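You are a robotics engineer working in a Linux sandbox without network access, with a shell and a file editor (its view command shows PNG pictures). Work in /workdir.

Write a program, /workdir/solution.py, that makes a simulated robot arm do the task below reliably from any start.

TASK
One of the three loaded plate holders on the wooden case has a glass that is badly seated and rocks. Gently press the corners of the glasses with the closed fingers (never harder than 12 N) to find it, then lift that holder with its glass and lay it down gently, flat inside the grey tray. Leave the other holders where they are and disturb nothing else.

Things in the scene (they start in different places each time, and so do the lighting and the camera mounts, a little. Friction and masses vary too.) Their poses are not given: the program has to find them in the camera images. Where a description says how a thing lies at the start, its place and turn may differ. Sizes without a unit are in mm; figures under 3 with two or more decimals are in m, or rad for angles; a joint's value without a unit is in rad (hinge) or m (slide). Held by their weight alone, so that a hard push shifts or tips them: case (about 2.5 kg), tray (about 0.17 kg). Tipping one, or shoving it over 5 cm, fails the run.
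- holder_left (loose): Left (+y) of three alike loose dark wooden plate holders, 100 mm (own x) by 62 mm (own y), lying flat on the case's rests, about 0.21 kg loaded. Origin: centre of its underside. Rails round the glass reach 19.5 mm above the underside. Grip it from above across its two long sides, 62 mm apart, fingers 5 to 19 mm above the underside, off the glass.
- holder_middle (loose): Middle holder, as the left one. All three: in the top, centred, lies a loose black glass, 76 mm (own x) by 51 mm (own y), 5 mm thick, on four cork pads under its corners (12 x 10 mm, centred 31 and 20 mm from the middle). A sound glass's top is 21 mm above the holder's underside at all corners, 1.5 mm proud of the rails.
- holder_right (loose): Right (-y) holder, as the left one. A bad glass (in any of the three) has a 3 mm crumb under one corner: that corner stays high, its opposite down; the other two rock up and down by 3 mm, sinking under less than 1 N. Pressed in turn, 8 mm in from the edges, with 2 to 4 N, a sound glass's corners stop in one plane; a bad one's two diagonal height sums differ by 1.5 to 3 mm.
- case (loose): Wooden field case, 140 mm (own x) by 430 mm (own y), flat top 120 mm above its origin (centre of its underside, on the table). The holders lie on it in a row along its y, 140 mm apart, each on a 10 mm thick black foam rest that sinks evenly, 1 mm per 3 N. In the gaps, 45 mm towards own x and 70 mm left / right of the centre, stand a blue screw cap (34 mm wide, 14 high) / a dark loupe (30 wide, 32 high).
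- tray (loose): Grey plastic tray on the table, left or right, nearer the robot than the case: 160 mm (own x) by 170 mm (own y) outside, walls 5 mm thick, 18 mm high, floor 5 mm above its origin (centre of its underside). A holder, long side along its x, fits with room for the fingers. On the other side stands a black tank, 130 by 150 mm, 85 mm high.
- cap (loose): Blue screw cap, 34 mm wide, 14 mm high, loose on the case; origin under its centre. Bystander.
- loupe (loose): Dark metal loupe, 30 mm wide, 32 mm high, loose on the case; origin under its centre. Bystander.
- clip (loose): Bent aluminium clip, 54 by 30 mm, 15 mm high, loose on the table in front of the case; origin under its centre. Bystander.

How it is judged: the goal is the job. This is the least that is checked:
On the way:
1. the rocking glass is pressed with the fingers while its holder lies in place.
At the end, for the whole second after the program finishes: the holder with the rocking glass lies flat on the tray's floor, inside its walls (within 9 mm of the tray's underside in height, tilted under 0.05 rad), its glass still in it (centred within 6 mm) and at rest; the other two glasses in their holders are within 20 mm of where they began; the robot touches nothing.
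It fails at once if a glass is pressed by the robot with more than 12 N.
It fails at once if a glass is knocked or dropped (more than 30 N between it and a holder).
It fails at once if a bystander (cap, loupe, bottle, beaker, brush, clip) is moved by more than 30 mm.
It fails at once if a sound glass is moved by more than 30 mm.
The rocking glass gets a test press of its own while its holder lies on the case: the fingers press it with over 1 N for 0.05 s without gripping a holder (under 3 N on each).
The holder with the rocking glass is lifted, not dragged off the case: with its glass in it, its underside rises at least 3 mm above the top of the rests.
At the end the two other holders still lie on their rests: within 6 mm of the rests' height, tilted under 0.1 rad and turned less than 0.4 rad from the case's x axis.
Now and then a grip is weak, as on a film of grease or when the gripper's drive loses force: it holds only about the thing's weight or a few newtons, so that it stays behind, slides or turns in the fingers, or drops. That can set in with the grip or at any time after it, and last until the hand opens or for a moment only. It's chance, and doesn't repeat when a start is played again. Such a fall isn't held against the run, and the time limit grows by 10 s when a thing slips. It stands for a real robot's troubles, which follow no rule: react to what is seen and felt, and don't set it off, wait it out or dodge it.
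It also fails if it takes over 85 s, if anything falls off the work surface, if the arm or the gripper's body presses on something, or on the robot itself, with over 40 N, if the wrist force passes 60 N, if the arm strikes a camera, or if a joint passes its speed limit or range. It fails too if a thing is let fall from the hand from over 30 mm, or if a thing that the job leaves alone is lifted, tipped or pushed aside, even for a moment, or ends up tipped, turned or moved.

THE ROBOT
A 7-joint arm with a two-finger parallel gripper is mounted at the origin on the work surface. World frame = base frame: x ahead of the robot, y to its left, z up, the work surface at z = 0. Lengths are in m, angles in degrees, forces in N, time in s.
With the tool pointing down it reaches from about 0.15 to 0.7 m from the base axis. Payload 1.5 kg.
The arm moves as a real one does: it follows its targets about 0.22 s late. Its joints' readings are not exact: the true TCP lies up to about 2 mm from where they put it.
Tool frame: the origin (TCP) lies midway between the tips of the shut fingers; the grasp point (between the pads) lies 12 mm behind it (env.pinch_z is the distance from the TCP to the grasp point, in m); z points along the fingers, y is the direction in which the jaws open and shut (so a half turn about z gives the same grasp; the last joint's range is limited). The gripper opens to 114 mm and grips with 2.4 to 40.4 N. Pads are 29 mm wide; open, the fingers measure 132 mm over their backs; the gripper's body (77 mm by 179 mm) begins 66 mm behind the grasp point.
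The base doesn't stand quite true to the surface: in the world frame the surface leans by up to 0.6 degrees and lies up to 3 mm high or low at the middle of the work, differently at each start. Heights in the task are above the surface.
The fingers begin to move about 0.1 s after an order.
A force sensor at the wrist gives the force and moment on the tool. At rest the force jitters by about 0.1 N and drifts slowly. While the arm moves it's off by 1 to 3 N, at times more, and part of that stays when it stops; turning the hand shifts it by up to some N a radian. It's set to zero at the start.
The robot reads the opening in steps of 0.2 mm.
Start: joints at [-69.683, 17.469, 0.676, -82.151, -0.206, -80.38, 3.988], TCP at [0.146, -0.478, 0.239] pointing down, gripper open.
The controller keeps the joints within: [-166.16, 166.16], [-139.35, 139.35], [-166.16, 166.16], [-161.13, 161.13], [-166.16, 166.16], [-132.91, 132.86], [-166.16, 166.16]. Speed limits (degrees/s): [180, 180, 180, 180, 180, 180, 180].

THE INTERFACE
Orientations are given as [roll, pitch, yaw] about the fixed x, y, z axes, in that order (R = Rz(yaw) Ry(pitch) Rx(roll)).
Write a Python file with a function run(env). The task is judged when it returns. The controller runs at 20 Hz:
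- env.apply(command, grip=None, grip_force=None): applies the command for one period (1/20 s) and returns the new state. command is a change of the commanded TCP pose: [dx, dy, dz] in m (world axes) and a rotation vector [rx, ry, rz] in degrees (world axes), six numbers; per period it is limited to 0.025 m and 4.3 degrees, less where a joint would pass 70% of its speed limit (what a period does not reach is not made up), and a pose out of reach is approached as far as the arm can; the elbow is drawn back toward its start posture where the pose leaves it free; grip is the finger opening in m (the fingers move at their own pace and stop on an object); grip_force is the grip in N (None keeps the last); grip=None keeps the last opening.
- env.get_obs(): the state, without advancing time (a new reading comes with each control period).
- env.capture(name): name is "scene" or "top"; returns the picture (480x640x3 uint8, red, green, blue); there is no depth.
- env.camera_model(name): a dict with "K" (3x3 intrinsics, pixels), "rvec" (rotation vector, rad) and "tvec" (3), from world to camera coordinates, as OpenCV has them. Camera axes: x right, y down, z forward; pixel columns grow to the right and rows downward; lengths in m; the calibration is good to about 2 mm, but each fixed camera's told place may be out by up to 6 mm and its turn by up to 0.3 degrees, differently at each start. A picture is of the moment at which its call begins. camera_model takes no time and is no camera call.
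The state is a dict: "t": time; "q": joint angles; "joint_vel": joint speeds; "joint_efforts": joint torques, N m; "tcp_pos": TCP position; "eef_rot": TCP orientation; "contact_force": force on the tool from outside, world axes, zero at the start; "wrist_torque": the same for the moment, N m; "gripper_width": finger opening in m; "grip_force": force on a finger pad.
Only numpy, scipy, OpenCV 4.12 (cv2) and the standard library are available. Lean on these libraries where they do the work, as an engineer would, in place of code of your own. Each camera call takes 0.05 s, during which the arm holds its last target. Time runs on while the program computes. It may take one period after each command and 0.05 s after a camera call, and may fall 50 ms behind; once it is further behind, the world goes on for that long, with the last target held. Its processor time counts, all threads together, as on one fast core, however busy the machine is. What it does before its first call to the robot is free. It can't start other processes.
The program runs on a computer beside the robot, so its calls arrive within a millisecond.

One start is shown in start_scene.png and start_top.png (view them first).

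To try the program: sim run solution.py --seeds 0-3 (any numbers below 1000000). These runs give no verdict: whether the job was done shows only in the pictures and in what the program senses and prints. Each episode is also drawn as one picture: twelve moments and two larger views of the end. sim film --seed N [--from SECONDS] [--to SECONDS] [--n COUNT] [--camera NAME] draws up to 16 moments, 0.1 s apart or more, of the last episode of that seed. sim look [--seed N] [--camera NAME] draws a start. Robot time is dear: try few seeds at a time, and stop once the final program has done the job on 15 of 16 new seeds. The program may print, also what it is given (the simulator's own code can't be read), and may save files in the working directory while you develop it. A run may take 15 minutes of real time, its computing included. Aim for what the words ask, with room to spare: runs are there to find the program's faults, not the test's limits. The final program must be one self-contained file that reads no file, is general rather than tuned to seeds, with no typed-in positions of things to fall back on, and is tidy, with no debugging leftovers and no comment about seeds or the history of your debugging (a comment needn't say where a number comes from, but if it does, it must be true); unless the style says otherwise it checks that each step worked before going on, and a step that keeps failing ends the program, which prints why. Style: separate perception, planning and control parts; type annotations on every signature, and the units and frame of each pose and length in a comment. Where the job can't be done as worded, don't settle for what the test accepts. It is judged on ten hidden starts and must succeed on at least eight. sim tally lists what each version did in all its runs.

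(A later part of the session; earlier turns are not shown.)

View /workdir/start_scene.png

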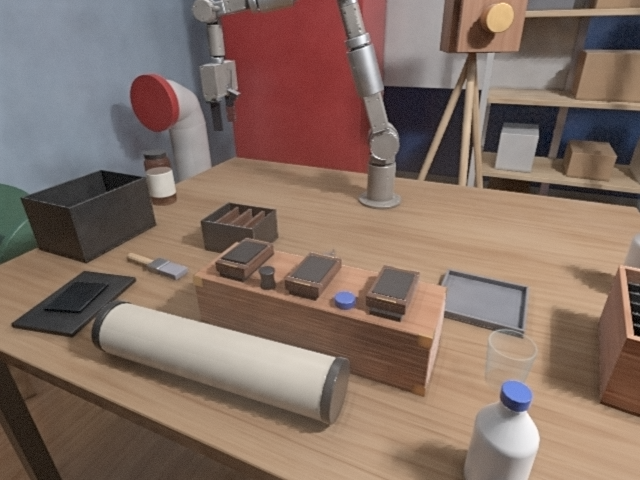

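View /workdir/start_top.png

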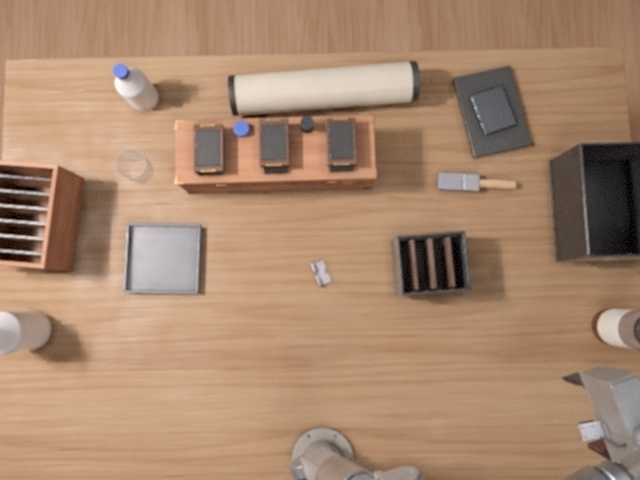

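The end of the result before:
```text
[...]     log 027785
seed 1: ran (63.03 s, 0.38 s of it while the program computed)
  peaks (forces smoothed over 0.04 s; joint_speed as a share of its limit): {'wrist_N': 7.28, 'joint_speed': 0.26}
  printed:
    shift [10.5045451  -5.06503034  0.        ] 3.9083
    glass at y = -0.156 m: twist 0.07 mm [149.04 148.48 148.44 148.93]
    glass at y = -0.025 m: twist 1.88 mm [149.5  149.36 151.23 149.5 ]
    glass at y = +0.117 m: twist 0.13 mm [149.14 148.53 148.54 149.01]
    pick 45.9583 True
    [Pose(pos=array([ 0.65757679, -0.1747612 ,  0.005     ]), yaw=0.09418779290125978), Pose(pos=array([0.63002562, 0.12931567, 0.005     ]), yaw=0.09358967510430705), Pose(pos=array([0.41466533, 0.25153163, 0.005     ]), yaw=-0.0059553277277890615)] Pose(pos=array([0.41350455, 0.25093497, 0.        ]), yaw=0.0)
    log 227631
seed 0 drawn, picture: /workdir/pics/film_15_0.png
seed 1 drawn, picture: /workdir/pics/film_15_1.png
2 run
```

```bash
cd /workdir; cat > lg.py <<'E'
import pickle,sys,numpy as np
np.set_printoptions(suppress=True,linewidth=200)
L,P,mt,ms=pickle.load(open(f'log/{sys.argv[1]}.pkl','rb'))
if len(sys.argv)==2:
    w=None
    for l in L:
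        if l['w']!=w:w=l['w'];print(round(l['t'],2),w,(l['tcp_pos']*1e3).round(1),l['eef_rot'].round(1))
else:
    for l in L[::int(sys.argv[4]) if len(sys.argv)>4 else 1]:
        if float(sys.argv[2])<l['t']<float(sys.argv[3]):print(round(l['t'],2),(l['tcp_pos']*1e3).round(1),l['contact_force'].round(1),l['wrist_torque'].round(2),round(l['gripper_width']*1e3,1),round(l['grip_force'],2),l['w'][:30])
E
python3 lg.py 027785 | head -50; python3 lg.py 027785 18 27;python3 lg.py 027785 44 60 2
```

View /workdir/pics/film_15_1.png

```text
0.38 move<calibrate<run<run [ 149.7 -478.1  238.3] [-179.8   -0.2  -72.7]
2.78 hold<settle<calibrate<run [493.2  30.3 202.9] [179.8 -31.7  -6.4]
2.98 settle<calibrate<run<run [495.9  33.4 198. ] [179.9 -31.8  -5.9]
3.48 move<press_corners<find_rocking<run [495.9  33.8 195.1] [179.9 -31.7  -5.8]
5.18 hold<settle<arrive<press_corners [ 481.9 -196.1  170.3] [179.8  -0.2  -5.9]
5.38 settle<arrive<press_corners<find_rocking [ 482.9 -199.5  165.9] [179.7  -0.2  -6. ]
6.38 move<arrive<press_corners<find_rocking [ 480.5 -199.8  162.8] [179.8   0.1  -6.1]
6.58 hold<settle<arrive<press_corners [ 480.1 -199.2  161.8] [180.    0.4  -5.9]
6.78 settle<arrive<press_corners<find_rocking [ 483.  -199.7  162.8] [-180.     0.1   -5.8]
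6.98 press<press_corners<find_rocking<run [ 483.8 -199.8  163.2] [-180.     0.    -5.8]
9.73 move<press_corners<find_rocking<run [ 484.  -199.8  151.3] [180.    0.   -5.8]
10.53 hold<press_corners<find_rocking<run [ 534.7 -205.4  158.5] [-180.    -0.1   -5.8]
10.83 press<press_corners<find_rocking<run [ 542.8 -206.1  158.7] [180.   -0.   -5.8]
12.68 move<press_corners<find_rocking<run [ 543.8 -205.8  151.2] [180.   -0.   -5.8]
13.33 hold<press_corners<find_rocking<run [ 548.2 -177.3  158.1] [-179.8    0.    -5.6]
13.63 press<press_corners<find_rocking<run [ 547.8 -170.5  158.7] [-180.     0.    -5.6]
15.43 move<press_corners<find_rocking<run [ 547.3 -171.   151.4] [180.    0.   -5.8]
16.23 hold<press_corners<find_rocking<run [ 495.3 -166.2  158.4] [-180.     0.5   -5.8]
16.53 press<press_corners<find_rocking<run [ 488.1 -165.   158.6] [-180.     0.1   -5.8]
18.33 move<press_corners<find_rocking<run [ 487.6 -165.   151.5] [-180.     0.    -5.8]
19.68 hold<settle<arrive<press_corners [494.6 -53.8 169.5] [-179.9   -0.2   -5. ]
19.88 settle<arrive<press_corners<find_rocking [494.1 -51.3 166.4] [-180.    -0.3   -5.1]
20.28 press<press_corners<find_rocking<run [493.4 -51.6 163.6] [180.   -0.   -5.3]
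22.68 move<press_corners<find_rocking<run [493.4 -51.5 152.9] [180.   -0.   -5.3]
23.48 hold<press_corners<find_rocking<run [544.3 -55.5 160.2] [-180.    -0.1   -5.2]
23.78 press<press_corners<find_rocking<run [552.3 -56.6 160.3] [-180.    -0.    -5.2]
25.58 move<press_corners<find_rocking<run [553.3 -56.9 152.9] [-180.    -0.    -5.3]
26.23 hold<press_corners<find_rocking<run [555.2 -27.7 158.3] [-179.8    0.2   -5. ]
26.53 press<press_corners<find_rocking<run [556.2 -21.8 160.1] [-180.     0.1   -5.2]
27.98 move<press_corners<find_rocking<run [556.6 -22.  155.1] [-180.    -0.1   -5.3]
28.78 hold<press_corners<find_rocking<run [504.2 -17.3 162. ] [179.9   0.5  -5.2]
29.08 press<press_corners<find_rocking<run [497.  -16.6 162.3] [180.    0.1  -5.2]
31.23 move<press_corners<find_rocking<run [496.6 -16.4 153.4] [-180.     0.    -5.2]
32.53 hold<settle<arrive<press_corners [512.3  84.6 170. ] [-179.9   -0.3   -5.5]
32.73 settle<arrive<press_corners<find_rocking [513.7  88.  166. ] [-179.9   -0.2   -5.6]
33.13 press<press_corners<find_rocking<run [512.6  87.5 163.6] [-180.    -0.    -5.7]
35.58 move<press_corners<find_rocking<run [512.2  87.6 152.8] [-180.     0.    -5.7]
36.38 hold<press_corners<find_rocking<run [563.1  81.9 160.1] [-180.    -0.1   -5.9]
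36.68 press<press_corners<find_rocking<run [571.2  81.4 160.3] [-180.    -0.    -5.8]
38.53 move<press_corners<find_rocking<run [572.   81.6 152.7] [-180.    -0.    -5.7]
39.18 hold<press_corners<find_rocking<run [575.3 109.6 160.5] [-179.8   -0.2   -5.5]
39.48 press<press_corners<find_rocking<run [575.3 117.1 160.3] [-180.    -0.    -5.6]
41.28 move<press_corners<find_rocking<run [575.5 116.5 152.9] [-180.    -0.    -5.7]
42.08 hold<press_corners<find_rocking<run [523.4 122.6 159.6] [179.9   0.5  -5.5]
42.38 press<press_corners<find_rocking<run [516.3 122.2 160. ] [180.    0.1  -5.7]
44.18 move<press_corners<find_rocking<run [515.7 122.4 152.9] [-180.     0.    -5.7]
44.43 move<pick<run<run [513.4 121.7 154.2] [179.8   0.5  -5.7]
45.68 hold<settle<arrive<pick [522.7 -30.8 177.2] [179.9  -0.1  -5.6]
45.88 settle<arrive<pick<run [524.9 -35.  175.4] [-180.    -0.2   -5.2]
46.13 hold<set_fingers<pick<run [525.3 -36.1 174.3] [-180.    -0.1   -5.2]
18.03 [ 487.6 -165.   152.3] [-2.4 -0.9  0.6] [-0.02  0.06  0.01] 0.4 0.23 press<press_corners<find_rocki
18.08 [ 487.6 -165.   152.1] [-2.2 -0.6  0.9] [0.02 0.08 0.03] 0.4 0.43 press<press_corners<find_rocki
18.13 [ 487.6 -165.   152. ] [-2.6 -0.7  1.5] [0.02 0.08 0.02] 0.4 0.62 press<press_corners<find_rocki
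18.18 [ 487.6 -165.   151.8] [-2.4 -1.   1.5] [0.02 0.05 0.03] 0.4 0.82 press<press_corners<find_rocki
18.23 [ 487.6 -165.   151.7] [-2.6 -1.1  2. ] [0.02 0.06 0.01] 0.4 1.01 press<press_corners<find_rocki
18.28 [ 487.6 -165.   151.6] [-2.2 -0.7  2.3] [0.03 0.08 0.02] 0.4 1.16 press<press_corners<find_rocki
18.33 [ 487.6 -165.   151.5] [-2.3 -0.9  2.7] [0.03 0.06 0.03] 0.4 1.29 move<press_corners<find_rockin
18.38 [ 487.6 -165.   151.5] [-2.2 -0.6  2.7] [0.04 0.07 0.02] 0.4 1.32 move<press_corners<find_rockin
18.43 [ 487.6 -165.   151.5] [-2.5 -0.8  2.7] [0.04 0.03 0.02] 0.4 1.3 move<press_corners<find_rockin
18.48 [ 487.6 -165.   151.5] [-2.4 -1.   2.5] [0.02 0.05 0.01] 0.4 1.3 move<press_corners<find_rockin
18.53 [ 487.5 -165.   151.9] [-1.7 -1.3  1.4] [-0.06 -0.13 -0.  ] 0.4 0.61 move<press_corners<find_rockin
18.58 [ 486.1 -164.6  152.9] [-3.  -0.3  0.3] [0.01 0.08 0.03] 0.4 0.0 move<press_corners<find_rockin
18.63 [ 484.5 -164.2  154. ] [-2.9 -0.2 -0.8] [-0.02  0.07  0.02] 0.4 0.0 move<press_corners<find_rockin
18.68 [ 484.3 -164.1  155.8] [-3.1 -0.5 -0.4] [-0.    0.11  0.01] 0.4 0.0 move<press_corners<find_rockin
18.73 [ 485.6 -164.5  157.9] [-2.5 -0.8  0.3] [-0.02  0.07  0.03] 0.4 0.0 move<press_corners<find_rockin
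18.78 [ 487.3 -164.9  160.2] [-1.6 -1.1  0.4] [-0.05 -0.02  0.01] 0.4 0.0 move<press_corners<find_rockin
18.83 [ 487.1 -164.6  162.9] [-2.8  0.6 -0.1] [-0.02  0.07  0.02] 0.4 0.0 move<press_corners<find_rockin
18.88 [ 486.7 -163.9  165.7] [-2.1 -0.2  0. ] [-0.03  0.06  0.02] 0.4 0.0 move<press_corners<find_rockin
18.93 [ 486.4 -163.1  168.6] [-1.9 -1.4 -1. ] [-0.13  0.06  0.01] 0.4 0.0 move<press_corners<find_rockin
18.98 [ 486.1 -159.7  171.5] [-2.5 -2.  -0.6] [-0.07  0.09  0.02] 0.4 0.0 move<press_corners<find_rockin
19.03 [ 486.6 -153.9  174.1] [-3.6 -1.8  0.2] [-0.11  0.09  0.01] 0.4 0.0 move<press_corners<find_rockin
19.08 [ 488.3 -145.5  176.6] [-4.  -1.9 -1.5] [-0.06  0.09  0.01] 0.4 0.0 move<press_corners<find_rockin
19.13 [ 490.9 -135.   178.2] [-4.1 -3.5  0.7] [-0.08  0.08  0.  ] 0.4 0.0 move<press_corners<find_rockin
19.18 [ 493.5 -123.9  179. ] [-3.  -2.   1.4] [-0.09 -0.01  0.03] 0.4 0.0 move<press_corners<find_rockin
19.23 [ 494.1 -112.3  179.5] [-4.5  1.   0.5] [0.13 0.07 0.01] 0.4 0.0 move<press_corners<find_rockin
19.28 [ 494.3 -103.4  179.8] [-3.8 -1.  -0.7] [-0.03  0.08  0.02] 0.4 0.0 move<press_corners<find_rockin
19.33 [494.6 -94.4 179.9] [-3.3 -2.2 -1.8] [-0.03  0.09  0.01] 0.4 0.0 move<press_corners<find_rockin
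19.38 [495.1 -85.  179.6] [-2.7 -1.8 -1. ] [-0.03  0.07  0.01] 0.4 0.0 move<press_corners<find_rockin
19.43 [495.6 -75.8 178.7] [-3.   0.  -0.1] [0.04 0.06 0.03] 0.4 0.0 move<press_corners<find_rockin
19.48 [495.9 -68.2 177.2] [-3.3 -0.9 -0. ] [0.02 0.06 0.01] 0.4 0.0 move<press_corners<find_rockin
19.53 [496.  -62.4 175. ] [-2.9 -0.9 -0.1] [0.04 0.05 0.01] 0.4 0.0 move<press_corners<find_rockin
19.58 [495.4 -58.3 172.8] [-1.8 -0.3 -0.5] [0.03 0.08 0.02] 0.4 0.0 move<press_corners<find_rockin
19.63 [494.9 -55.7 170.9] [-2.9  0.1 -0.1] [-0.    0.08  0.01] 0.4 0.0 move<press_corners<find_rockin
19.68 [494.6 -53.8 169.5] [-2.8 -0.3 -0.8] [-0.01  0.08  0.01] 0.4 0.0 hold<settle<arrive<press_corne
19.73 [494.4 -52.4 168.4] [-2.8 -0.8  0.1] [0.01 0.06 0.02] 0.4 0.0 hold<settle<arrive<press_corne
19.78 [494.3 -51.5 167.6] [-2.3 -0.8 -0.2] [-0.02  0.08  0.02] 0.4 0.0 hold<settle<arrive<press_corne
19.83 [494.2 -51.2 167.1] [-2.8 -1.1 -0.3] [-0.01  0.07  0.03] 0.4 0.0 hold<settle<arrive<press_corne
19.88 [494.1 -51.3 166.4] [-2.9 -1.2 -0.3] [-0.01  0.06  0.02] 0.4 0.0 settle<arrive<press_corners<fi
19.93 [493.9 -51.5 165.8] [-2.5 -1.  -0. ] [-0.01  0.08  0.02] 0.4 0.0 settle<arrive<press_corners<fi
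19.98 [493.8 -51.7 165.3] [-2.4 -1.2  0. ] [-0.02  0.07  0.02] 0.4 0.0 settle<arrive<press_corners<fi
20.03 [493.6 -51.8 164.8] [-2.4 -1.1 -0.1] [-0.02  0.08  0.02] 0.4 0.0 settle<arrive<press_corners<fi
20.08 [493.6 -51.8 164.5] [-2.4 -0.8 -0.3] [-0.01  0.06  0.02] 0.4 0.0 settle<arrive<press_corners<fi
20.13 [493.5 -51.8 164.2] [-2.2 -1.   0.1] [-0.02  0.08  0.02] 0.4 0.0 settle<arrive<press_corners<fi
20.18 [493.5 -51.7 163.9] [-2.4 -0.9  0.1] [-0.01  0.07 -0.  ] 0.4 0.0 settle<arrive<press_corners<fi
20.23 [493.5 -51.7 163.7] [-2.5 -1.  -0.1] [-0.02  0.06  0.01] 0.4 0.0 settle<arrive<press_corners<fi
20.28 [493.4 -51.6 163.6] [-2.5 -1.1  0.1] [-0.02  0.08  0.02] 0.4 0.0 press<press_corners<find_rocki
20.33 [493.3 -51.6 163.4] [-2.3 -1.   0. ] [-0.03  0.05  0.01] 0.4 0.0 press<press_corners<find_rocki
20.38 [493.3 -51.5 163.3] [-2.4 -1.   0.1] [-0.02  0.08  0.02] 0.4 0.0 press<press_corners<find_rocki
20.43 [493.4 -51.5 163.2] [-2.2 -1.   0.1] [-0.02  0.07  0.03] 0.4 0.0 press<press_corners<find_rocki
20.48 [493.4 -51.5 163.1] [-2.4 -1.   0. ] [-0.02  0.06  0.02] 0.4 0.0 press<press_corners<find_rocki
20.53 [493.5 -51.5 162.9] [-2.1 -1.   0.1] [-0.02  0.07  0.01] 0.4 0.0 press<press_corners<find_rocki
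20.58 [493.5 -51.4 162.7] [-2.1 -1.   0.1] [-0.02  0.07  0.02] 0.4 0.0 press<press_corners<find_rocki
20.63 [493.4 -51.4 162.4] [-2.2 -1.2 -0.2] [-0.02  0.06  0.02] 0.4 0.0 press<press_corners<find_rocki
20.68 [493.4 -51.4 162.2] [-2.  -1.1 -0.2] [-0.01  0.06  0.02] 0.4 0.0 press<press_corners<find_rocki
20.73 [493.4 -51.4 161.9] [-2.5 -0.7 -0.3] [-0.01  0.06  0.01] 0.4 0.0 press<press_corners<find_rocki
20.78 [493.4 -51.4 161.7] [-2.6 -1.1  0.1] [-0.02  0.07  0.01] 0.4 0.0 press<press_corners<find_rocki
20.83 [493.4 -51.4 161.4] [-2.5 -1.   0.4] [-0.02  0.07  0.02] 0.4 0.0 press<press_corners<find_rocki
20.88 [493.4 -51.4 161.2] [-2.3 -1.1  0.1] [-0.02  0.07  0.02] 0.4 0.0 press<press_corners<find_rocki
20.93 [493.4 -51.4 160.9] [-2.5 -1.1 -0.2] [-0.02  0.07  0.02] 0.4 0.0 press<press_corners<find_rocki
20.98 [493.4 -51.4 160.7] [-2.4 -1.2  0.1] [-0.03  0.09  0.01] 0.4 0.0 press<press_corners<find_rocki
21.03 [493.3 -51.4 160.4] [-2.5 -0.8  0. ] [-0.02  0.06  0.03] 0.4 0.0 press<press_corners<find_rocki
21.08 [493.3 -51.4 160.2] [-2.3 -1.2  0.1] [-0.02  0.08  0.03] 0.4 0.0 press<press_corners<find_rocki
21.13 [493.3 -51.4 159.9] [-2.3 -0.6  0.1] [-0.01  0.07  0.02] 0.4 0.0 press<press_corners<find_rocki
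21.18 [493.3 -51.4 159.7] [-2.4 -0.8  0.2] [-0.01  0.07  0.03] 0.4 0.0 press<press_corners<find_rocki
21.23 [493.3 -51.4 159.4] [-2.  -0.9  0.2] [-0.02  0.07  0.01] 0.4 0.0 press<press_corners<find_rocki
21.28 [493.3 -51.4 159.2] [-2.4 -0.4  0.3] [-0.    0.07  0.01] 0.4 0.0 press<press_corners<find_rocki
21.33 [493.3 -51.4 158.9] [-2.1 -0.7  0.2] [-0.01  0.08  0.02] 0.4 0.0 press<press_corners<find_rocki
21.38 [493.3 -51.4 158.7] [-2.6 -0.7  0.1] [-0.    0.07  0.02] 0.4 0.0 press<press_corners<find_rocki
21.43 [493.3 -51.4 158.4] [-2.5 -0.7  0.2] [-0.    0.07  0.01] 0.4 0.0 press<press_corners<find_rocki
21.48 [493.3 -51.4 158.2] [-2.5 -0.8  0.1] [0.   0.07 0.03] 0.4 0.0 press<press_corners<find_rocki
21.53 [493.3 -51.4 157.9] [-2.7 -0.5  0.2] [-0.    0.07  0.03] 0.4 0.0 press<press_corners<find_rocki
21.58 [493.3 -51.4 157.7] [-2.6 -0.6 -0.2] [-0.02  0.07  0.02] 0.4 0.0 press<press_corners<find_rocki
21.63 [493.3 -51.4 157.4] [-2.3 -0.8 -0.1] [-0.02  0.07  0.03] 0.4 0.0 press<press_corners<find_rocki
21.68 [493.3 -51.4 157.2] [-2.3 -0.5 -0.2] [-0.    0.08  0.02] 0.4 0.0 press<press_corners<find_rocki
21.73 [493.3 -51.4 156.9] [-2.3 -0.7 -0.1] [-0.    0.07  0.02] 0.4 0.0 press<press_corners<find_rocki
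21.78 [493.3 -51.4 156.7] [-2.1 -0.5  0.1] [-0.02  0.06  0.  ] 0.4 0.0 press<press_corners<find_rocki
21.83 [493.3 -51.4 156.4] [-2.  -0.5  0.2] [-0.01  0.05  0.01] 0.4 0.0 press<press_corners<find_rocki
21.88 [493.3 -51.4 156.2] [-2.3 -0.9  0.3] [-0.01  0.07  0.02] 0.4 0.0 press<press_corners<find_rocki
21.93 [493.3 -51.4 155.9] [-2.3 -0.8  0.7] [-0.01  0.06  0.03] 0.4 0.0 press<press_corners<find_rocki
21.98 [493.3 -51.4 155.7] [-2.6 -0.8  0.2] [-0.02  0.07  0.03] 0.4 0.0 press<press_corners<find_rocki
22.03 [493.3 -51.4 155.4] [-2.5 -0.7  0.4] [-0.02  0.07  0.02] 0.4 0.0 press<press_corners<find_rocki
22.08 [493.3 -51.4 155.2] [-2.3 -1.   0.4] [-0.03  0.07  0.02] 0.4 0.0 press<press_corners<find_rocki
22.13 [493.3 -51.4 154.9] [-2.4 -0.9  0.1] [-0.02  0.07  0.01] 0.4 0.0 press<press_corners<find_rocki
22.18 [493.3 -51.4 154.7] [-2.4 -0.8 -0.2] [-0.02  0.07  0.02] 0.4 0.0 press<press_corners<find_rocki
22.23 [493.3 -51.4 154.4] [-2.7 -0.9  0.3] [-0.02  0.07  0.02] 0.4 0.0 press<press_corners<find_rocki
22.28 [493.3 -51.4 154.2] [-2.4 -0.8  0. ] [-0.01  0.07  0.01] 0.4 0.0 press<press_corners<find_rocki
22.33 [493.4 -51.4 153.9] [-2.2 -0.6  0.3] [-0.02  0.07  0.02] 0.4 0.09 press<press_corners<find_rocki
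22.38 [493.4 -51.5 153.8] [-2.4 -0.7  0.5] [-0.02  0.07  0.02] 0.4 0.24 press<press_corners<find_rocki
22.43 [493.4 -51.5 153.6] [-2.4 -0.5  1. ] [-0.01  0.07  0.02] 0.4 0.4 press<press_corners<find_rocki
22.48 [493.4 -51.5 153.5] [-2.7 -1.   1.4] [-0.01  0.08  0.02] 0.4 0.57 press<press_corners<find_rocki
22.53 [493.4 -51.5 153.3] [-2.5 -0.7  1.6] [-0.02  0.08  0.01] 0.4 0.74 press<press_corners<find_rocki
22.58 [493.4 -51.5 153.2] [-2.6 -0.8  1.9] [-0.01  0.07  0.01] 0.4 0.91 press<press_corners<find_rocki
22.63 [493.4 -51.5 153. ] [-2.7 -1.   2.1] [-0.02  0.08  0.01] 0.4 1.05 press<press_corners<find_rocki
22.68 [493.4 -51.5 152.9] [-2.5 -1.   2.4] [-0.01  0.08  0.02] 0.4 1.17 move<press_corners<find_rockin
22.73 [493.4 -51.5 152.9] [-2.6 -0.7  2.4] [-0.02  0.06  0.03] 0.4 1.19 move<press_corners<find_rockin
22.78 [493.4 -51.5 152.9] [-2.4 -1.   2.2] [-0.01  0.08  0.02] 0.4 1.17 move<press_corners<find_rockin
22.83 [493.3 -51.5 153. ] [-1.4 -0.7  2.2] [-0.01 -0.08  0.  ] 0.4 1.13 move<press_corners<find_rockin
22.88 [492.7 -51.3 153.2] [-1.3 -0.6  1.3] [-0.03 -0.17 -0.01] 0.4 0.77 move<press_corners<find_rockin
22.93 [492.  -51.2 153.8] [-2.5  0.2  0.8] [-0.04 -0.02  0.01] 0.4 0.18 move<press_corners<find_rockin
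22.98 [490.8 -51.1 154.4] [-3.6 -0.8 -0.8] [-0.03  0.09  0.02] 0.4 0.0 move<press_corners<find_rockin
23.03 [490.4 -51.1 155.9] [-3.9 -0.7  0.2] [-0.02  0.13  0.03] 0.4 0.0 move<press_corners<find_rockin
23.08 [493.5 -51.3 157.8] [-4.3 -0.8  0.9] [-0.03  0.09  0.01] 0.4 0.0 move<press_corners<find_rockin
23.13 [498.1 -51.5 159.2] [-2.8 -0.1  0.9] [0.   0.11 0.02] 0.4 0.0 move<press_corners<find_rockin
23.18 [503.9 -52.2 159.9] [-4.3 -0.5 -0.8] [-0.    0.1   0.02] 0.4 0.0 move<press_corners<find_rockin
23.23 [510.7 -52.8 160.3] [-3.4 -0.2  0.3] [-0.03  0.1   0.03] 0.4 0.0 move<press_corners<find_rockin
23.28 [518.3 -53.4 160.5] [-3.4 -1.6  0.2] [-0.02  0.07  0.03] 0.4 0.0 move<press_corners<find_rockin
< truncated lines 157-231 >
...53.1] [-2.6 -1.1  2.2] [0.01 0.09 0.01] 0.4 1.02 press<press_corners<find_rocki
44.18 [515.7 122.4 152.9] [-2.4 -0.8  2.6] [0.02 0.09 0.02] 0.4 1.31 move<press_corners<find_rockin
44.28 [515.7 122.4 152.9] [-2.4 -0.6  2.5] [0.03 0.08 0.02] 0.4 1.32 move<press_corners<find_rockin
44.38 [515.6 122.4 153.4] [-1.2 -0.5  0.2] [ 0.05 -0.2   0.02] 0.4 0.5 move<press_corners<find_rockin
44.48 [511.6 121.2 154.9] [-2.4 -0.3 -0.5] [-0.01  0.11  0.01] 0.4 0.0 move<pick<run<run
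44.58 [514.1 122.  158.9] [-2.  -1.1 -0.1] [-0.02  0.09  0.01] 0.4 0.0 move<pick<run<run
44.68 [515.  122.1 165.2] [-2.4 -1.6 -0.1] [-0.02  0.1   0.01] 0.4 0.0 move<pick<run<run
44.78 [515.7 122.4 169.8] [-2.6 -0.4 -0.3] [-0.01  0.07  0.02] 3.0 0.0 move<pick<run<run
44.88 [515.6 121.6 172.1] [-1.6 -0.5 -0.1] [0.02 0.07 0.02] 12.8 0.0 move<pick<run<run
44.98 [516.3 117.1 173.4] [-1.7  0.2 -0.4] [0.05 0.07 0.02] 23.8 0.0 move<pick<run<run
45.08 [518.7 103.9 175.3] [-3.2 -1.1  0.6] [0.05 0.05 0.02] 35.0 0.0 move<pick<run<run
45.18 [520.6  82.6 175.9] [-2.1 -0.9  0.2] [0.02 0.06 0.02] 46.4 0.0 move<pick<run<run
45.28 [522.5  56.6 176.1] [-3.4  0.6  0.3] [-0.01  0.08  0.03] 57.6 0.0 move<pick<run<run
45.38 [524.1  28.7 176.2] [-1.4 -1.9 -1.3] [-0.01  0.05  0.02] 69.0 0.0 move<pick<run<run
45.48 [524.4   1.9 176.4] [-3.7 -2.7  0.5] [-0.01  0.07  0.02] 80.0 0.0 move<pick<run<run
45.58 [523.3 -20.5 177.3] [-2.3 -3.5 -0.5] [-0.11  0.08  0.01] 83.6 0.0 move<pick<run<run
45.68 [522.7 -30.8 177.2] [-3.  -1.7 -0.1] [-0.08  0.09  0.02] 84.0 0.0 hold<settle<arrive<pick
45.78 [523.5 -33.1 176.2] [-2.8 -1.4  0.3] [-0.06  0.08  0.03] 84.0 0.0 hold<settle<arrive<pick
45.88 [524.9 -35.  175.4] [-2.7 -1.3 -0.3] [0.01 0.08 0.01] 84.0 0.0 settle<arrive<pick<run
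45.98 [525.3 -36.  174.8] [-2.5 -1.  -0.3] [-0.02  0.09  0.01] 84.0 0.0 settle<arrive<pick<run
46.08 [525.4 -36.2 174.4] [-2.5 -1.1  0. ] [-0.02  0.06  0.02] 84.0 0.0 settle<arrive<pick<run
46.18 [525.3 -36.  174.2] [-2.4 -0.9  0.1] [-0.02  0.08  0.02] 84.0 0.0 hold<set_fingers<pick<run
46.28 [525.3 -35.4 174.2] [-2.1 -1.2 -0.1] [-0.02  0.08  0.03] 84.0 0.0 hold<set_fingers<pick<run
46.38 [525.4 -34.6 174.1] [-2.4 -0.3 -0.1] [0.02 0.06 0.02] 84.0 0.0 hold<set_fingers<pick<run
46.48 [525.3 -35.6 174.2] [-2.3 -0.4 -0.5] [-0.03  0.07  0.02] 84.0 0.0 move<pick<run<run
46.58 [525.3 -36.1 174.1] [-2.1 -1.3  0.2] [-0.01  0.06  0.04] 84.0 0.0 move<pick<run<run
46.68 [525.6 -36.5 174.1] [-2.8 -0.7 -0.2] [-0.02  0.07  0.02] 84.0 0.0 move<pick<run<run
46.78 [526.6 -36.7 172.7] [-2.5 -0.3  0.1] [-0.02  0.06  0.  ] 84.0 0.0 move<pick<run<run
46.88 [526.  -36.8 168.5] [-2.1  0.6 -0. ] [-0.02  0.07  0.02] 84.0 0.0 move<pick<run<run
46.98 [525.5 -36.8 163.6] [-1.8  0.1 -0.3] [-0.01  0.08  0.01] 84.0 0.0 move<pick<run<run
47.08 [525.2 -36.8 158.5] [-3.2 -1.1  1.3] [-0.02  0.06  0.03] 84.0 0.0 move<pick<run<run
47.18 [525.  -36.8 153.5] [-2.3 -1.3 -0.4] [-0.01  0.07  0.02] 84.0 0.0 move<pick<run<run
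47.28 [524.9 -36.7 148.6] [-2.4 -0.8  0.2] [-0.02  0.07  0.02] 84.0 0.0 move<pick<run<run
47.38 [524.8 -36.7 144.6] [-1.9 -0.2  0.1] [-0.02  0.08  0.02] 84.0 0.0 move<pick<run<run
47.48 [524.8 -36.7 142.2] [-2.7 -0.9 -0. ] [-0.03  0.07  0.03] 84.0 0.0 hold<settle<pick<run
47.58 [524.8 -36.7 141. ] [-2.5 -1.3  0.2] [-0.02  0.06  0.02] 84.0 0.0 hold<settle<pick<run
47.68 [524.8 -36.7 140.6] [-2.5 -0.8  0.3] [-0.02  0.06  0.02] 84.0 0.0 settle<pick<run<run
47.78 [524.8 -36.7 140.3] [-2.4 -0.9 -0. ] [-0.03  0.08  0.03] 84.0 0.0 hold<set_fingers<pick<run
47.88 [524.8 -36.7 140.2] [-2.3 -0.5 -0.1] [-0.02  0.06  0.01] 77.0 0.0 hold<set_fingers<pick<run
47.98 [524.8 -36.7 140.1] [-2.3 -1.   0. ] [-0.01  0.06  0.01] 66.2 0.0 hold<set_fingers<pick<run
48.08 [525.  -36.  140.1] [-2.2 -0.3 -0. ] [0.19 0.02 0.04] 61.8 25.0 hold<set_fingers<pick<run
48.18 [525. -36. 140.] [-2.2 -0.4  0.3] [0.15 0.03 0.03] 61.8 25.0 move<pick<run<run
48.28 [525. -36. 140.] [-2.5 -0.2  0.3] [0.19 0.05 0.02] 61.8 25.0 move<pick<run<run
48.38 [525. -36. 140.] [-2.2 -0.1  0.4] [0.21 0.02 0.02] 61.8 25.0 move<pick<run<run
48.48 [524.4 -36.4 140. ] [-1.  -0.1  0.5] [ 0.13 -0.22  0.01] 61.8 25.0 move<pick<run<run
48.58 [521.9 -37.3 140.8] [-3.1 -1.1 -1.7] [-0.02  0.07  0.02] 61.8 25.0 move<pick<run<run
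48.68 [520.6 -37.5 144.5] [-2.6 -1.8 -2. ] [-0.02  0.08  0.02] 61.8 25.0 move<pick<run<run
48.78 [523.2 -37.3 150.2] [-3.3 -0.4 -2.8] [0.   0.07 0.02] 61.8 25.0 move<pick<run<run
48.88 [524.5 -37.  155. ] [-2.6 -1.3 -1.8] [-0.01  0.09  0.01] 61.8 25.0 move<pick<run<run
48.98 [524.6 -36.9 157.6] [-1.9 -1.5 -1.4] [-0.01  0.09  0.03] 61.8 25.0 hold<pick<run<run
49.08 [524.7 -36.8 159. ] [-2.3 -1.4 -1.6] [-0.02  0.08  0.02] 61.8 25.0 hold<pick<run<run
49.18 [524.7 -36.7 159.5] [-2.8 -0.7 -1.8] [-0.01  0.07  0.01] 61.8 25.0 hold<pick<run<run
49.28 [524.7 -36.7 159.8] [-2.6 -0.8 -1.6] [-0.01  0.06  0.03] 61.8 25.0 hold<pick<run<run
49.38 [524.8 -36.7 159.9] [-2.5 -0.8 -1.6] [-0.01  0.05  0.01] 61.8 25.0 move<run<run<main
49.48 [524.8 -36.7 160. ] [-2.4 -0.9 -1.6] [-0.02  0.07  0.02] 61.8 25.0 move<run<run<main
49.58 [524.8 -36.6 160.7] [-2.7 -0.4 -1.5] [-0.01  0.07  0.03] 61.8 25.0 move<run<run<main
49.68 [523.7 -36.7 161.9] [-1.8 -1.2 -0.9] [-0.03 -0.03  0.04] 61.8 25.0 move<run<run<main
49.78 [516.5 -36.3 161.3] [-1.8 -1.2 -2. ] [-0.04 -0.    0.02] 61.8 25.0 move<run<run<main
49.88 [504.8 -35.1 161. ] [-2.2 -0.5 -1.7] [-0.03  0.04  0.02] 61.8 25.0 move<run<run<main
49.98 [489.7 -33.6 161.3] [-1.7 -1.  -2.4] [-0.02  0.03  0.01] 61.8 25.0 move<run<run<main
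50.08 [472.  -31.8 161.7] [-0.  -0.2 -1.5] [-0.01  0.04  0.01] 61.8 25.0 move<run<run<main
50.18 [453.2 -29.7 161.9] [-1.8 -0.1 -1.7] [-0.03  0.06  0.02] 61.8 25.0 move<run<run<main
50.28 [434.  -28.  161.9] [-1.5 -0.9 -2.3] [-0.01  0.07  0.02] 61.8 25.0 move<run<run<main
50.38 [415.6 -27.6 160.8] [-1.1 -1.1 -2. ] [0.02 0.07 0.  ] 61.8 25.0 move<run<run<main
50.48 [398.1 -30.  157.4] [-4.5 -0.3 -2.9] [0.02 0.2  0.01] 61.8 25.0 move<run<run<main
50.58 [386.5 -35.4 150.9] [-2.1 -0.6 -1.2] [0.04 0.08 0.01] 61.8 25.0 move<run<run<main
50.68 [377.9 -44.8 141.5] [-3.4  2.1 -1.4] [-0.    0.1   0.03] 61.8 25.0 move<run<run<main
50.78 [372.1 -56.9 131.6] [-2.2 -0.1 -1.5] [-0.01  0.08  0.02] 61.8 25.0 move<run<run<main
50.88 [367.5 -70.2 119.7] [-5.   0.5 -2.2] [-0.02  0.07  0.02] 61.8 25.0 move<run<run<main
50.98 [363.2 -84.2 107. ] [-3.   0.4 -3.5] [-0.02  0.07  0.02] 61.8 25.0 move<run<run<main
51.08 [359.2 -98.5  94.4] [-3.6 -1.4 -2.5] [-0.    0.07  0.01] 61.8 25.0 move<run<run<main
51.18 [ 355.  -113.4   82.8] [-1.5 -1.3 -1.2] [0.   0.07 0.01] 61.8 25.0 move<run<run<main
51.28 [ 350.6 -129.3   73.7] [-1.9 -0.8 -0.4] [0.01 0.07 0.02] 61.8 25.0 move<run<run<main
51.38 [ 345.9 -146.3   67.5] [-1.6 -2.1 -1.2] [0.01 0.05 0.03] 61.8 25.0 move<run<run<main
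51.48 [ 340.7 -164.3   63. ] [-1.8  0.3 -3.5] [-0.06  0.02  0.02] 61.8 25.0 move<run<run<main
51.58 [ 333.1 -181.9   60.9] [-1.9 -0.1 -2.8] [-0.02  0.07  0.02] 61.8 25.0 move<run<run<main
51.68 [ 328.1 -200.8   60.1] [-3.5 -0.3 -0.9] [-0.03  0.06  0.03] 61.8 25.0 move<run<run<main
51.78 [ 324.1 -220.6   59.9] [-3.4 -0.6 -2. ] [-0.03  0.06  0.02] 61.8 25.0 move<run<run<main
51.88 [ 319.2 -240.    59.9] [-4.1 -1.4 -2.1] [-0.02  0.07  0.01] 61.8 25.0 move<run<run<main
51.98 [ 313.8 -259.3   59.8] [-2.9 -1.  -1.5] [-0.01  0.05  0.01] 61.8 25.0 move<run<run<main
52.08 [ 307.9 -279.    60. ] [-3.4 -0.5 -2.7] [-0.03  0.08  0.03] 61.8 25.0 move<run<run<main
52.18 [ 301.9 -298.3   60.1] [-1.7 -0.5 -2.8] [-0.04  0.07  0.03] 61.8 25.0 move<run<run<main
52.28 [ 296.1 -316.1   60.2] [-2.6 -1.5 -1.6] [-0.04  0.05  0.03] 61.8 25.0 move<run<run<main
52.38 [ 291.6 -329.5   60.2] [-3.5 -2.3 -2.4] [-0.06  0.1   0.03] 61.8 25.0 move<run<run<main
52.48 [ 289.4 -338.    59.8] [-2.7 -2.6 -1.1] [-0.08  0.09  0.02] 61.8 25.0 move<run<run<main
52.58 [ 288.8 -342.1   59. ] [-2.6 -1.8 -1.6] [-0.04  0.08  0.03] 61.8 25.0 hold<settle<run<run
52.68 [ 288.6 -344.    58.3] [-2.4 -1.4 -2.2] [-0.04  0.08  0.02] 61.8 25.0 hold<settle<run<run
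52.78 [ 288.7 -344.8   57.8] [-2.2 -1.1 -2.2] [-0.04  0.06  0.02] 61.8 25.0 settle<run<run<main
52.88 [ 288.7 -345.1   57.5] [-2.4 -1.3 -1.5] [-0.03  0.07  0.02] 61.8 25.0 settle<run<run<main
52.98 [ 288.7 -345.3   57.4] [-2.6 -1.5 -1.5] [-0.03  0.07  0.02] 61.8 25.0 hold<set_down<run<run
53.08 [ 288.9 -345.4   57.3] [-2.5 -1.2 -1.6] [-0.03  0.07  0.03] 61.8 25.0 hold<set_down<run<run
53.18 [ 289.2 -345.4   57.2] [-2.6 -1.  -1.5] [-0.04  0.07  0.02] 61.8 25.0 move<set_down<run<run
53.28 [ 289.6 -345.3   57.1] [-2.7 -1.7 -1.6] [-0.03  0.08  0.02] 61.8 25.0 move<set_down<run<run
53.38 [ 290.5 -345.5   56.7] [-3.1 -0.8 -1.5] [-0.02  0.09  0.03] 61.8 25.0 move<set_down<run<run
53.48 [ 291.  -346.8   53.9] [-3.3 -2.1 -0.7] [-0.04  0.08  0.02] 61.8 25.0 move<set_down<run<run
53.58 [ 290.  -346.4   49.4] [-3.1 -1.1 -2.8] [-0.03  0.09  0.03] 61.8 25.0 move<set_down<run<run
53.68 [ 288.9 -345.7   44.4] [-2.  -0.3 -1.4] [-0.02  0.09  0.03] 61.8 25.0 move<set_down<run<run
53.78 [ 288.6 -345.7   39.3] [-2.4 -1.5 -1.8] [-0.03  0.09  0.02] 61.8 25.0 move<set_down<run<run
53.88 [ 288.5 -345.8   34.3] [-2.6 -1.9 -1.9] [-0.03  0.05  0.02] 61.8 25.0 move<set_down<run<run
53.98 [ 288.4 -345.7   29.9] [-3.  -1.3 -2.4] [-0.04  0.06  0.03] 61.8 25.0 move<set_down<run<run
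54.08 [ 288.4 -345.7   27. ] [-2.1 -1.3 -1.8] [-0.03  0.09  0.03] 61.8 25.0 hold<set_down<run<run
54.18 [ 288.5 -345.7   25.6] [-2.8 -1.5 -1.4] [-0.03  0.07  0.02] 61.8 25.0 hold<set_down<run<run
54.28 [ 288.5 -345.8   24.9] [-2.4 -1.3 -1.4] [-0.04  0.08  0.02] 61.8 25.0 hold<set_down<run<run
54.38 [ 288.6 -345.8   24.7] [-2.8 -1.3 -1.6] [-0.02  0.08  0.02] 61.8 25.0 hold<set_down<run<run
54.48 [ 288.6 -345.8   24.5] [-2.6 -1.3 -1.6] [-0.02  0.08  0.03] 61.8 25.0 hold<set_down<run<run
54.58 [ 288.5 -345.7   24.3] [-2.7 -1.2 -1.5] [-0.02  0.07  0.02] 61.8 25.0 move<set_down<run<run
54.68 [ 288.5 -345.7   24.2] [-2.6 -1.2 -1.5] [-0.02  0.07  0.02] 61.8 25.0 move<set_down<run<run
54.78 [ 288.6 -345.7   23.9] [-2.6 -1.2 -1.5] [-0.02  0.07  0.02] 61.8 25.0 move<set_down<run<run
54.88 [ 288.6 -345.8   23.5] [-2.6 -1.7 -1.7] [-0.02  0.07  0.03] 61.8 25.0 move<set_down<run<run
54.98 [ 288.6 -345.8   22.7] [-2.8 -1.3 -1.7] [-0.02  0.07  0.03] 61.8 25.0 move<set_down<run<run
55.08 [ 288.6 -345.8   21.9] [-3.  -1.2 -1.6] [-0.02  0.07  0.04] 61.8 25.0 move<set_down<run<run
55.18 [ 288.6 -345.7   21.1] [-2.5 -1.3 -1.8] [-0.04  0.07  0.02] 61.8 25.0 move<set_down<run<run
55.28 [ 288.6 -345.7   20.3] [-2.6 -1.5 -1.7] [-0.02  0.08  0.02] 61.8 25.0 move<set_down<run<run
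55.38 [ 288.5 -345.7   19.5] [-2.4 -1.1 -1.5] [-0.02  0.08  0.02] 61.8 25.0 move<set_down<run<run
55.48 [ 288.5 -345.7   18.7] [-2.5 -1.2 -1.2] [-0.02  0.06  0.02] 61.8 25.0 move<set_down<run<run
55.58 [ 288.5 -345.7   17.9] [-2.7 -1.3 -1.8] [-0.02  0.07  0.02] 61.8 25.0 move<set_down<run<run
55.68 [ 288.5 -345.7   17.1] [-2.7 -1.6 -1.6] [-0.04  0.07  0.03] 61.8 25.0 move<set_down<run<run
55.78 [ 288.5 -345.7   16.3] [-2.8 -1.3 -1.8] [-0.03  0.07  0.03] 61.8 25.0 move<set_down<run<run
55.88 [ 288.5 -345.7   15.5] [-2.8 -1.1 -1.9] [-0.04  0.07  0.02] 61.8 25.0 move<set_down<run<run
55.98 [ 288.5 -345.7   14.7] [-3.1 -1.5 -1.6] [-0.03  0.07  0.03] 61.8 25.0 move<set_down<run<run
56.08 [ 288.5 -345.7   13.9] [-2.3 -1.5 -1.5] [-0.03  0.07  0.02] 61.8 25.0 move<set_down<run<run
56.18 [ 288.6 -345.8   13.4] [-2.9 -1.1  0.9] [-0.03  0.03  0.02] 61.8 24.99 move<set_down<run<run
56.28 [ 288.6 -345.8   13.4] [-3.1 -0.4  4.6] [0.04 0.08 0.01] 61.8 24.99 hold<set_down<run<run
56.38 [ 288.6 -345.8   13.3] [-3.3  0.5  7.7] [0.21 0.17 0.01] 61.8 24.99 hold<set_down<run<run
56.48 [ 288.6 -345.8   13.3] [-3.6  0.6  9.1] [0.23 0.2  0.01] 61.8 24.99 hold<set_fingers<set_down<run
56.58 [ 289.7 -347.1   11.8] [-1.9 -1.9  0.2] [-0.07  0.04  0.03] 68.8 0.0 hold<set_fingers<set_down<run
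56.68 [ 289.  -346.4   11.4] [-2.4 -1.1 -0. ] [-0.02  0.09  0.03] 79.6 0.0 hold<set_fingers<set_down<run
56.78 [ 288.8 -346.1   11.2] [-2.7 -1.6  0.3] [-0.02  0.08  0.03] 83.4 0.0 hold<set_fingers<set_down<run
56.88 [ 288.7 -346.    11.2] [-2.9 -1.1  0.1] [-0.03  0.07  0.02] 84.0 0.0 hold<set_fingers<set_down<run
56.98 [ 288.6 -345.9   11.2] [-2.8 -1.5  0.2] [-0.03  0.09  0.02] 84.0 0.0 move<run<run<main
57.08 [ 288.5 -345.7   11.1] [-3.  -1.3 -0.1] [-0.02  0.08  0.04] 84.0 0.0 move<run<run<main
57.18 [ 287.8 -345.1   11.2] [-2.2 -1.4 -0.6] [-0.06  0.05  0.02] 84.0 0.0 move<run<run<main
57.28 [ 285.4 -342.5   15.5] [-2.  -2.3 -0.4] [-0.03  0.08  0.02] 84.0 0.0 move<run<run<main
57.38 [ 285.2 -342.2   29.1] [-3.3 -3.  -1.4] [-0.03  0.07  0.02] 84.0 0.0 move<run<run<main
57.48 [ 287.2 -344.2   49.7] [-1.4 -1.7 -0.4] [-0.06  0.06  0.03] 84.0 0.0 move<run<run<main
57.58 [ 288.  -344.6   75.2] [-2.1 -1.1  1.2] [-0.03  0.08  0.02] 84.0 0.0 move<run<run<main
57.68 [ 288.4 -345.2  103.2] [-4.9 -1.6 -1.4] [-0.03  0.06  0.02] 84.0 0.0 move<run<run<main
57.78 [ 288.3 -345.7  132.1] [-3.2 -1.2  0.3] [-0.06  0.08  0.02] 84.0 0.0 move<run<run<main
57.88 [ 288.3 -346.1  159.7] [-2.  -3.3 -0.5] [-0.03  0.08  0.02] 84.0 0.0 move<run<run<main
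57.98 [ 288.5 -345.9  182.4] [-1.5  0.   1.8] [-0.03  0.08  0.02] 84.0 0.0 move<run<run<main
58.08 [ 288.3 -345.6  197.8] [-2.1 -1.4  1. ] [-0.04  0.08  0.01] 84.0 0.0 move<run<run<main
58.18 [ 288.1 -345.3  206.3] [-3.2 -1.4  1.1] [-0.03  0.07  0.02] 84.0 0.0 move<run<run<main
58.28 [ 288.  -344.8  210.7] [-3.6 -1.   0.7] [-0.05  0.08  0.02] 84.0 0.0 move<run<run<main
58.38 [ 287.7 -343.2  214. ] [-2.6 -0.6  1.6] [-0.02  0.07  0.03] 84.0 0.0 move<run<run<main
58.48 [ 284.4 -335.9  215.8] [-2.4 -2.6  0.7] [-0.05  0.08  0.02] 84.0 0.0 move<run<run<main
58.58 [ 282.9 -318.5  216.4] [-4.2 -2.   1.9] [-0.07  0.08  0.01] 84.0 0.0 move<run<run<main
58.68 [ 283.2 -293.4  216.8] [-4.   0.7  0.2] [-0.04  0.06  0.02] 84.0 0.0 move<run<run<main
58.78 [ 282.2 -264.8  217.3] [-3.8 -2.5  1.8] [-0.04  0.06  0.02] 84.0 0.0 move<run<run<main
58.88 [ 279.1 -236.2  217.6] [-0.8 -2.1 -0.5] [-0.04  0.08  0.01] 84.0 0.0 move<run<run<main
58.98 [ 276.3 -206.8  217.7] [-3.3 -0.7  1.5] [-0.02  0.08  0.02] 84.0 0.0 move<run<run<main
59.08 [ 273.2 -177.4  217.9] [-2.9 -1.3  0.8] [-0.    0.07  0.01] 84.0 0.0 move<run<run<main
59.18 [ 269.4 -148.3  217.8] [-3.1 -1.3  0.8] [-0.03  0.08  0.03] 84.0 0.0 move<run<run<main
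59.28 [ 265.4 -119.5  217.8] [-2.4  0.1 -0.3] [-0.05  0.09  0.02] 84.0 0.0 move<run<run<main
59.38 [262.4 -89.8 217.8] [-2.  -0.7  1.3] [-0.01  0.07  0.02] 84.0 0.0 move<run<run<main
59.48 [259.7 -60.2 217.7] [-3.5 -3.5 -0.8] [0.01 0.06 0.02] 84.0 0.0 move<run<run<main
59.58 [256.8 -34.6 217.7] [-2.9 -0.5 -0. ] [0.06 0.06 0.02] 84.0 0.0 move<run<run<main
59.68 [253.6 -17.8 217.5] [-1.2  1.1  0.4] [0.05 0.08 0.01] 84.0 0.0 move<run<run<main
59.78 [251.2  -8.3 217.4] [-3.7 -0.6  0.1] [0.01 0.08 0.02] 84.0 0.0 hold<settle<run<run
59.88 [250.3  -2.9 216.9] [-2.  -0.3 -0.3] [0.03 0.08 0.01] 84.0 0.0 hold<settle<run<run
59.98 [250.4  -0.9 216.7] [-2.4 -1.1  0.1] [-0.01  0.07  0.02] 84.0 0.0 settle<run<run<main
```

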